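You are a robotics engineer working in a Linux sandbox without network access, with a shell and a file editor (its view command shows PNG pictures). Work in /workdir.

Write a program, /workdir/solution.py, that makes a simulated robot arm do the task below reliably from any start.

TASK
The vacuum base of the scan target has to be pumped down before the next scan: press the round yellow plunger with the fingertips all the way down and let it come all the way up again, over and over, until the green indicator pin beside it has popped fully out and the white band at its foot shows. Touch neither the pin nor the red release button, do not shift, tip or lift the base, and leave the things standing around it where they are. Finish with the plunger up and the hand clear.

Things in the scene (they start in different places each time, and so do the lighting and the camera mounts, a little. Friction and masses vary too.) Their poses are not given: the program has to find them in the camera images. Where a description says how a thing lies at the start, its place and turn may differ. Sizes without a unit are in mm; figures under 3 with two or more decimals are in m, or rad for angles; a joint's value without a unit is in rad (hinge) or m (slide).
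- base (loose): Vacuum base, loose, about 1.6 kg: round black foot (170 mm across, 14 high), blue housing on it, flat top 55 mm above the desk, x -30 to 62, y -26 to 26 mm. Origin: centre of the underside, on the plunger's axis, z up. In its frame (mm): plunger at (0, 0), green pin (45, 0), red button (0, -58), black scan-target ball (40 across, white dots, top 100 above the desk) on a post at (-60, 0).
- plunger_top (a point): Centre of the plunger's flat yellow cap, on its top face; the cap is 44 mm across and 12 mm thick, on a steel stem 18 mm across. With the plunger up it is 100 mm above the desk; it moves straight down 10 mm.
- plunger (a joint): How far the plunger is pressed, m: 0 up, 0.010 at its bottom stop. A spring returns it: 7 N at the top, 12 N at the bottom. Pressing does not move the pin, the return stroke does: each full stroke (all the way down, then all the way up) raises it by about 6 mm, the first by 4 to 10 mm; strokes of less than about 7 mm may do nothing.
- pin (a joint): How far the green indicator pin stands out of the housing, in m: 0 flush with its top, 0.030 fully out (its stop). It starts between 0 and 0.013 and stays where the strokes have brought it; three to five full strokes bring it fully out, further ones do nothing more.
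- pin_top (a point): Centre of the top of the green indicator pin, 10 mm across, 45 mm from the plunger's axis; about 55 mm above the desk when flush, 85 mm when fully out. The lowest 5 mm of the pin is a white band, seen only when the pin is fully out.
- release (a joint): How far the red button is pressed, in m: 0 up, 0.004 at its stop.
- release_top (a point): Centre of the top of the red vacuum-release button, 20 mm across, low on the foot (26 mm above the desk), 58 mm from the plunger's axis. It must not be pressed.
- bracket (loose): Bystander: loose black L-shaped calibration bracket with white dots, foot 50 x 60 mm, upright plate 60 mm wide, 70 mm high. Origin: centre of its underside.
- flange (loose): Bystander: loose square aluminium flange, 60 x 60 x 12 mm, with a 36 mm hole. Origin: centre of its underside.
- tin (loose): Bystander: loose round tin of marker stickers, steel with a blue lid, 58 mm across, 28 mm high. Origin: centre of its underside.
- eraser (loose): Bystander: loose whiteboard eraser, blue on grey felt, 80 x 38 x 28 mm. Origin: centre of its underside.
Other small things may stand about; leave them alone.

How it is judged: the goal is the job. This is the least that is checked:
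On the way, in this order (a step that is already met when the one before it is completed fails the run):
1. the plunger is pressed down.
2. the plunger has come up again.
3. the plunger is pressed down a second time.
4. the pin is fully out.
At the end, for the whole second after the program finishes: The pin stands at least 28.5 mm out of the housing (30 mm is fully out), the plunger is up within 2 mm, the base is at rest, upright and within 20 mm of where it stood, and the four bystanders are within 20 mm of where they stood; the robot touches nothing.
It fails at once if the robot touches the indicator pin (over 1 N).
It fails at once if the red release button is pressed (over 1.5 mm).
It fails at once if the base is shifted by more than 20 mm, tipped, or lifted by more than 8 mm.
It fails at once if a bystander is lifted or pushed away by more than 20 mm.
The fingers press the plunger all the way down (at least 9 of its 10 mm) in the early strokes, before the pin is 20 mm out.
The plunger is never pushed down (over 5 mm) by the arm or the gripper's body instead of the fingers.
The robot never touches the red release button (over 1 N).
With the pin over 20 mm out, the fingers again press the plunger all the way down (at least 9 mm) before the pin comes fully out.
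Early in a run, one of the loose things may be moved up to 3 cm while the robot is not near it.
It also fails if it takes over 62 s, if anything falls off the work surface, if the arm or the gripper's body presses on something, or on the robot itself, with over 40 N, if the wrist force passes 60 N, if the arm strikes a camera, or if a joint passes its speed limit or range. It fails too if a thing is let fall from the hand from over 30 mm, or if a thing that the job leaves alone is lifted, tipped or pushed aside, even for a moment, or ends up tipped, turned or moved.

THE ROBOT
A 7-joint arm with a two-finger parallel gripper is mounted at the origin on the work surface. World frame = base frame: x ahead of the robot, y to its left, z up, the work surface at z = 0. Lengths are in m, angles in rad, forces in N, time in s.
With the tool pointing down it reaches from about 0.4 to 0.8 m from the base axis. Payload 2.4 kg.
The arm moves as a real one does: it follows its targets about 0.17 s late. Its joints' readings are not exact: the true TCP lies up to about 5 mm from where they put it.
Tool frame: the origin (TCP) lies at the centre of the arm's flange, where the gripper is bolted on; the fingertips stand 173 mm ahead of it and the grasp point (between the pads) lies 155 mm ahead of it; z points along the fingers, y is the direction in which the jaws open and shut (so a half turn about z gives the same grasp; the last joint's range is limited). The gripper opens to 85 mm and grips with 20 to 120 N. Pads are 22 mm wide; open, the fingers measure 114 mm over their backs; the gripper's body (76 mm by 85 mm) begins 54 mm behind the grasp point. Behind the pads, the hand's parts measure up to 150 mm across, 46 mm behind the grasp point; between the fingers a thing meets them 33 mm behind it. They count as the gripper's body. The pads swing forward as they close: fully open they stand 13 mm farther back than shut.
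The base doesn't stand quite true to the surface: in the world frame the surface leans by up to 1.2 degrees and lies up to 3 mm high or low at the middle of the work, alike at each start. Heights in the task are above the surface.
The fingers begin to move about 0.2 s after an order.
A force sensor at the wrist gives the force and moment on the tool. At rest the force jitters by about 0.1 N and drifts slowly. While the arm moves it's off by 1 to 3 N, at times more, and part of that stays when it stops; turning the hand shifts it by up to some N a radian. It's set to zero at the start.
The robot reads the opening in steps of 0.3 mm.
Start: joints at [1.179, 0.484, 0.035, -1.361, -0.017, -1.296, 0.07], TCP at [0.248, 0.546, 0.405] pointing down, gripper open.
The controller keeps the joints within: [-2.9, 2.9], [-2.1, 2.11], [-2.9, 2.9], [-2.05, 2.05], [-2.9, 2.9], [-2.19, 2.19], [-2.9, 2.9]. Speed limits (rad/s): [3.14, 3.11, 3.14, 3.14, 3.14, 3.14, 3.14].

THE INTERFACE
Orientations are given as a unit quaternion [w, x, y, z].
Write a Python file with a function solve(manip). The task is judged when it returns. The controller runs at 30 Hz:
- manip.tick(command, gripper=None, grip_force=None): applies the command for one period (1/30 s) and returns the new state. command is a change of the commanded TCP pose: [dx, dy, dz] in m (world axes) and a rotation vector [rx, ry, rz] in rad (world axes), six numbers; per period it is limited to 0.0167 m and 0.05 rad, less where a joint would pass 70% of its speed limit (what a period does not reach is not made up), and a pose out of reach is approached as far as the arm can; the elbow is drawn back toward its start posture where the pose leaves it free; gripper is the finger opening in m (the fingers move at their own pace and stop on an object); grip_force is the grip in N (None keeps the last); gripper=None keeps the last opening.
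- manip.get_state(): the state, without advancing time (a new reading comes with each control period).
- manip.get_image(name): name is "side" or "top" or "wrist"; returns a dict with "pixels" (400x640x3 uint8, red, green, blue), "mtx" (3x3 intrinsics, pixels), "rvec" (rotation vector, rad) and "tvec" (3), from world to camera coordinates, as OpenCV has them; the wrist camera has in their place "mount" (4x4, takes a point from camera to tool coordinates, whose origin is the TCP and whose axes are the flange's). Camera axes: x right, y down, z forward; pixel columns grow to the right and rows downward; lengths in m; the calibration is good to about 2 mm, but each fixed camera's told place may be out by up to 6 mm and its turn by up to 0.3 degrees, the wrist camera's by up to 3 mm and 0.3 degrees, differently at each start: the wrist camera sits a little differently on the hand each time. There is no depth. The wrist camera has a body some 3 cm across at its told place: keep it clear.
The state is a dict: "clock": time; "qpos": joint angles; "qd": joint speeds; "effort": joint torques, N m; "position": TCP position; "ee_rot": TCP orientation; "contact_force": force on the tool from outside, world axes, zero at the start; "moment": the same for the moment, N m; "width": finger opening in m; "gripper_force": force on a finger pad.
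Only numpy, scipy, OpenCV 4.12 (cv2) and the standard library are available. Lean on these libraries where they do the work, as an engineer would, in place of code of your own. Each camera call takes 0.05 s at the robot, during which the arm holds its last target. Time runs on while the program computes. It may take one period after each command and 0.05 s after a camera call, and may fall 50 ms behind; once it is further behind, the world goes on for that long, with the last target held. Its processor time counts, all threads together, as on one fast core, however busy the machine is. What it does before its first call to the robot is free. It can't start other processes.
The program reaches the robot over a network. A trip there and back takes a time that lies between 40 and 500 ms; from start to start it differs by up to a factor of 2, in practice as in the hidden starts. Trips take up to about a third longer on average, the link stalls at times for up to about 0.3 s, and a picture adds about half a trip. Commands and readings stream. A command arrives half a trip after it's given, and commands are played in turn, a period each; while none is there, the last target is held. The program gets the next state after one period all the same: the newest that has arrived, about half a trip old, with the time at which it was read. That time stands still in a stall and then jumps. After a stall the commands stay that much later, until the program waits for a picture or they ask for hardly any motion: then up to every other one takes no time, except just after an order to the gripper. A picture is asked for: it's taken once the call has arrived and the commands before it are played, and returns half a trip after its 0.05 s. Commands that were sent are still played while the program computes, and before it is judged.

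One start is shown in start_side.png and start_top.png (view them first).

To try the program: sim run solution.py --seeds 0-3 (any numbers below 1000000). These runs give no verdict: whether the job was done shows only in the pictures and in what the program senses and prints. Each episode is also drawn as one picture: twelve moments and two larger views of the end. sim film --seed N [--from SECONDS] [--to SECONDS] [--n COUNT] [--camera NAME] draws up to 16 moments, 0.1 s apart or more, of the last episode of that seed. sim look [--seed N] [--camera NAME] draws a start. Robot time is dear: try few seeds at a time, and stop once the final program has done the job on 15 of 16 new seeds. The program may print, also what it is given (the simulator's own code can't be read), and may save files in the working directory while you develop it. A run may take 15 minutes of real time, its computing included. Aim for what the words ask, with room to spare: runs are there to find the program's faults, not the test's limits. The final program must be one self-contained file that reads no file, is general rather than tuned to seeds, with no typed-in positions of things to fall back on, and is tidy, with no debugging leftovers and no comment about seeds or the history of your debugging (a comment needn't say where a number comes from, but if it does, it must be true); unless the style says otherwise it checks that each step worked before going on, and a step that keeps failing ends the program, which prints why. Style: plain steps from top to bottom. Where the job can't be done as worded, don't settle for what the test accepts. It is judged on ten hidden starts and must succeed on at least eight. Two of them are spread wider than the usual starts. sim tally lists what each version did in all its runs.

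View /workdir/start_side.png

View /workdir/start_top.png

```bash
cd /workdir; ls -la; sim --help; sim run --help; sim look --help; sim film --help; nproc; python3 -c "import cv2,scipy,numpy;print(cv2.__version__,scipy.__version__,numpy.__version__)"
```

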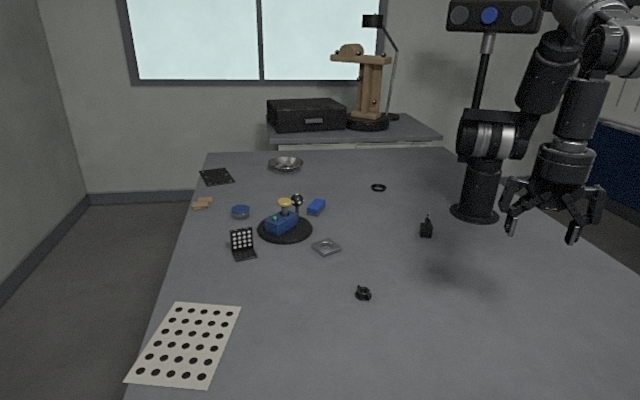

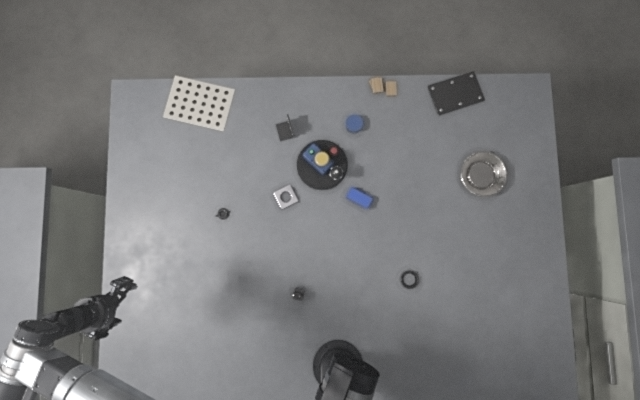

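```text
total 636
drwxr-xr-x  3 agent agent   4096 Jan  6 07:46 .
drwxr-xr-x 23 root  root    4096 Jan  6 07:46 ..
drwxr-xr-x  2 agent agent   4096 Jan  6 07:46 pics
-rw-r--r--  1 agent agent 346535 Jan  1  1970 start_side.png
-rw-r--r--  1 agent agent 290476 Jan  1  1970 start_top.png
usage: sim [-h] {run,look,film,tally} ...

positional arguments:
  {run,look,film,tally}

options:
  -h, --help            show this help message and exit
usage: sim run [-h] [--seeds SEEDS] [--film] program

positional arguments:
  program

options:
  -h, --help     show this help message and exit
  --seeds SEEDS
  --film
usage: sim look [-h] [--seed SEED] [--camera CAMERA]

options:
  -h, --help       show this help message and exit
  --seed SEED
  --camera CAMERA
usage: sim film [-h] [--seed SEED] [--from START] [--to STOP] [--n N]
                [--camera CAMERA]

options:
  -h, --help       show this help message and exit
  --seed SEED
  --from START
  --to STOP
  --n N
  --camera CAMERA
4
4.12.0 1.16.1 2.3.5
```

```bash
cd /workdir; mkdir -p dev; cat > dev/probe.py <<'E'
import numpy as np, cv2, pickle
np.set_printoptions(precision=4, suppress=True)
def solve(manip):
    s=manip.get_state(); print(s)
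    out={}
    for n in ("side","top","wrist"):
        im=manip.get_image(n); out[n]=im
        print(n,{k:v for k,v in im.items() if k!="pixels"}, manip.get_state()["clock"])
        cv2.imwrite(f"dev/p_{n}.png", im["pixels"][:,:,::-1])
    for i in range(30):
        s=manip.tick([0,0,0,0,0,0],gripper=0.0)
        print(s["clock"],s["width"],s["contact_force"])
E
sim run dev/probe.py --seeds 0; for i in 1 2 3; do sim look --seed $i --camera top; done; ls pics
```

```text
seed 0: ran (2.98 s)
  peaks (forces smoothed over 0.04 s; joint_speed as a share of its limit): {'wrist_N': 0.07, 'joint_speed': 0.0}
  printed:
    {'clock': 0.0, 'qpos': array([ 1.1787,  0.4845,  0.0354, -1.3619, -0.017 , -1.2965,  0.0701]), 'qd': array([-0.0015, -0.0007, -0.0013,  0.001 ,  0.0007,  0.0013,  0.0004]), 'effort': array([ -0.3507, -38.9719,  -1.633 ,  14.2734,  -0.6378,   0.0064,
             0.0233]), 'position': array([0.2477, 0.5463, 0.4043]), 'ee_rot': array([ 0.0003,  0.8405,  0.5418, -0.0004]), 'contact_force': array([0., 0., 0.]), 'moment': array([-0.0032, -0.0021, -0.0048]), 'gripper_force': 0.0, 'width': 0.08536500000000001}
    side {'mtx': array([[376.7978,   0.    , 318.9785],
           [  0.    , 376.7978, 200.2006],
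           [  0.    ,   0.    ,   1.    ]]), 'rvec': array([ 0.1848,  2.5366, -1.6451]), 'tvec': array([0.5251, 0.0463, 1.2823])} 0.1417
    top {'mtx': array([[377.1021,   0.    , 324.2933],
           [  0.    , 377.1021, 200.2733],
           [  0.    ,   0.    ,   1.    ]]), 'rvec': array([ 2.16  , -2.1749,  0.129 ]), 'tvec': array([0.0207, 0.5414, 1.1664])} 0.3667
    wrist {'mtx': array([[315.9156,   0.    , 322.6608],
           [  0.    , 315.9156, 197.1373],
           [  0.    ,   0.    ,   1.    ]]), 'mount': array([[ 0.001 , -0.9471, -0.3209,  0.082 ],
           [ 1.    ,  0.001 ,  0.0003,  0.0172],
           [ 0.0001, -0.3209,  0.9471,  0.0299],
           [ 0.    ,  0.    ,  0.    ,  1.    ]])} 0.5583
    0.5833 0.08536500000000001 [-0.0367  0.0586 -0.1013]
    0.625 0.08536500000000001 [-0.0606  0.0093 -0.0478]
    0.65 0.08536500000000001 [-0.0215  0.01    0.0416]
    0.7 0.08536500000000001 [-0.1084 -0.022   0.0442]
    0.7167 0.08536500000000001 [0.0034 0.0296 0.0063]
    0.7167 0.08536500000000001 [0.0034 0.0296 0.0063]
    0.7917 0.08536500000000001 [ 0.0391  0.0519 -0.0088]
    0.8333 0.08536500000000001 [ 0.0054 -0.0365  0.0566]
    0.8667 0.084105 [ 0.0149  0.0164 -0.2276]
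    0.8833 0.0819 [-0.0519 -0.0346 -0.0919]
    0.925 0.076545 [ 0.006   0.0173 -0.0509]
    0.9667 0.07087500000000001 [-0.0385 -0.1288 -0.0029]
    0.9917 0.06741 [0.0393 0.0161 0.0208]
    1.0333 0.061425 [0.0392 0.0261 0.0246]
    1.05 0.058905 [-0.0387 -0.0946 -0.0594]
    1.1 0.051660000000000005 [-0.0049  0.007  -0.0382]
    1.1167 0.04914 [-0.0305  0.0987 -0.0164]
    1.1583 0.042525 [-0.0022 -0.1136 -0.0883]
    1.1917 0.037485000000000004 [-0.0605 -0.0739  0.0068]
    1.225 0.03213 [ 0.0646 -0.0581  0.0743]
    1.25 0.02835 [-0.0119 -0.0034 -0.0749]
    1.275 0.024255000000000002 [ 0.0551 -0.0513 -0.0009]
    1.3167 0.01764 [ 0.0194 -0.027  -0.1017]
    1.3583 0.011025 [-0.0054 -0.0528 -0.1125]
    1.3833 0.007245000000000001 [-0.0276 -0.0451 -0.0433]
    1.4083 0.003465 [ 0.1793  0.042  -0.024 ]
    1.4667 0.0 [0.0104 0.0589 0.0316]
    1.4833 0.0 [-0.0586 -0.0214  0.0282]
    1.5333 0.0 [0.0127 0.0244 0.0058]
    1.5667 0.0 [ 0.0356 -0.0479 -0.0451]
seed 0 drawn, picture: /workdir/pics/film_1_0.png
1 run
picture: /workdir/pics/look_1.png
picture: /workdir/pics/look_2.png
picture: /workdir/pics/look_3.png
film_1_0.png
look_1.png
look_2.png
look_3.png
```

```bash
cd /workdir; for i in 4 5 6; do sim look --seed $i --camera top; done; python3 -c "
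import cv2,numpy as np
ims=[cv2.imread(f'pics/look_{i}.png') for i in range(1,7)]
print(ims[0].shape)
cv2.imwrite('dev/m.png',np.vstack([np.hstack(ims[i:i+2]) for i in (0,2,4)]))"
```

View /workdir/dev/m.png

View /workdir/dev/p_wrist.png

View /workdir/pics/film_1_0.png

```text
picture: /workdir/pics/look_4.png
picture: /workdir/pics/look_5.png
picture: /workdir/pics/look_6.png
(400, 640, 3)
```

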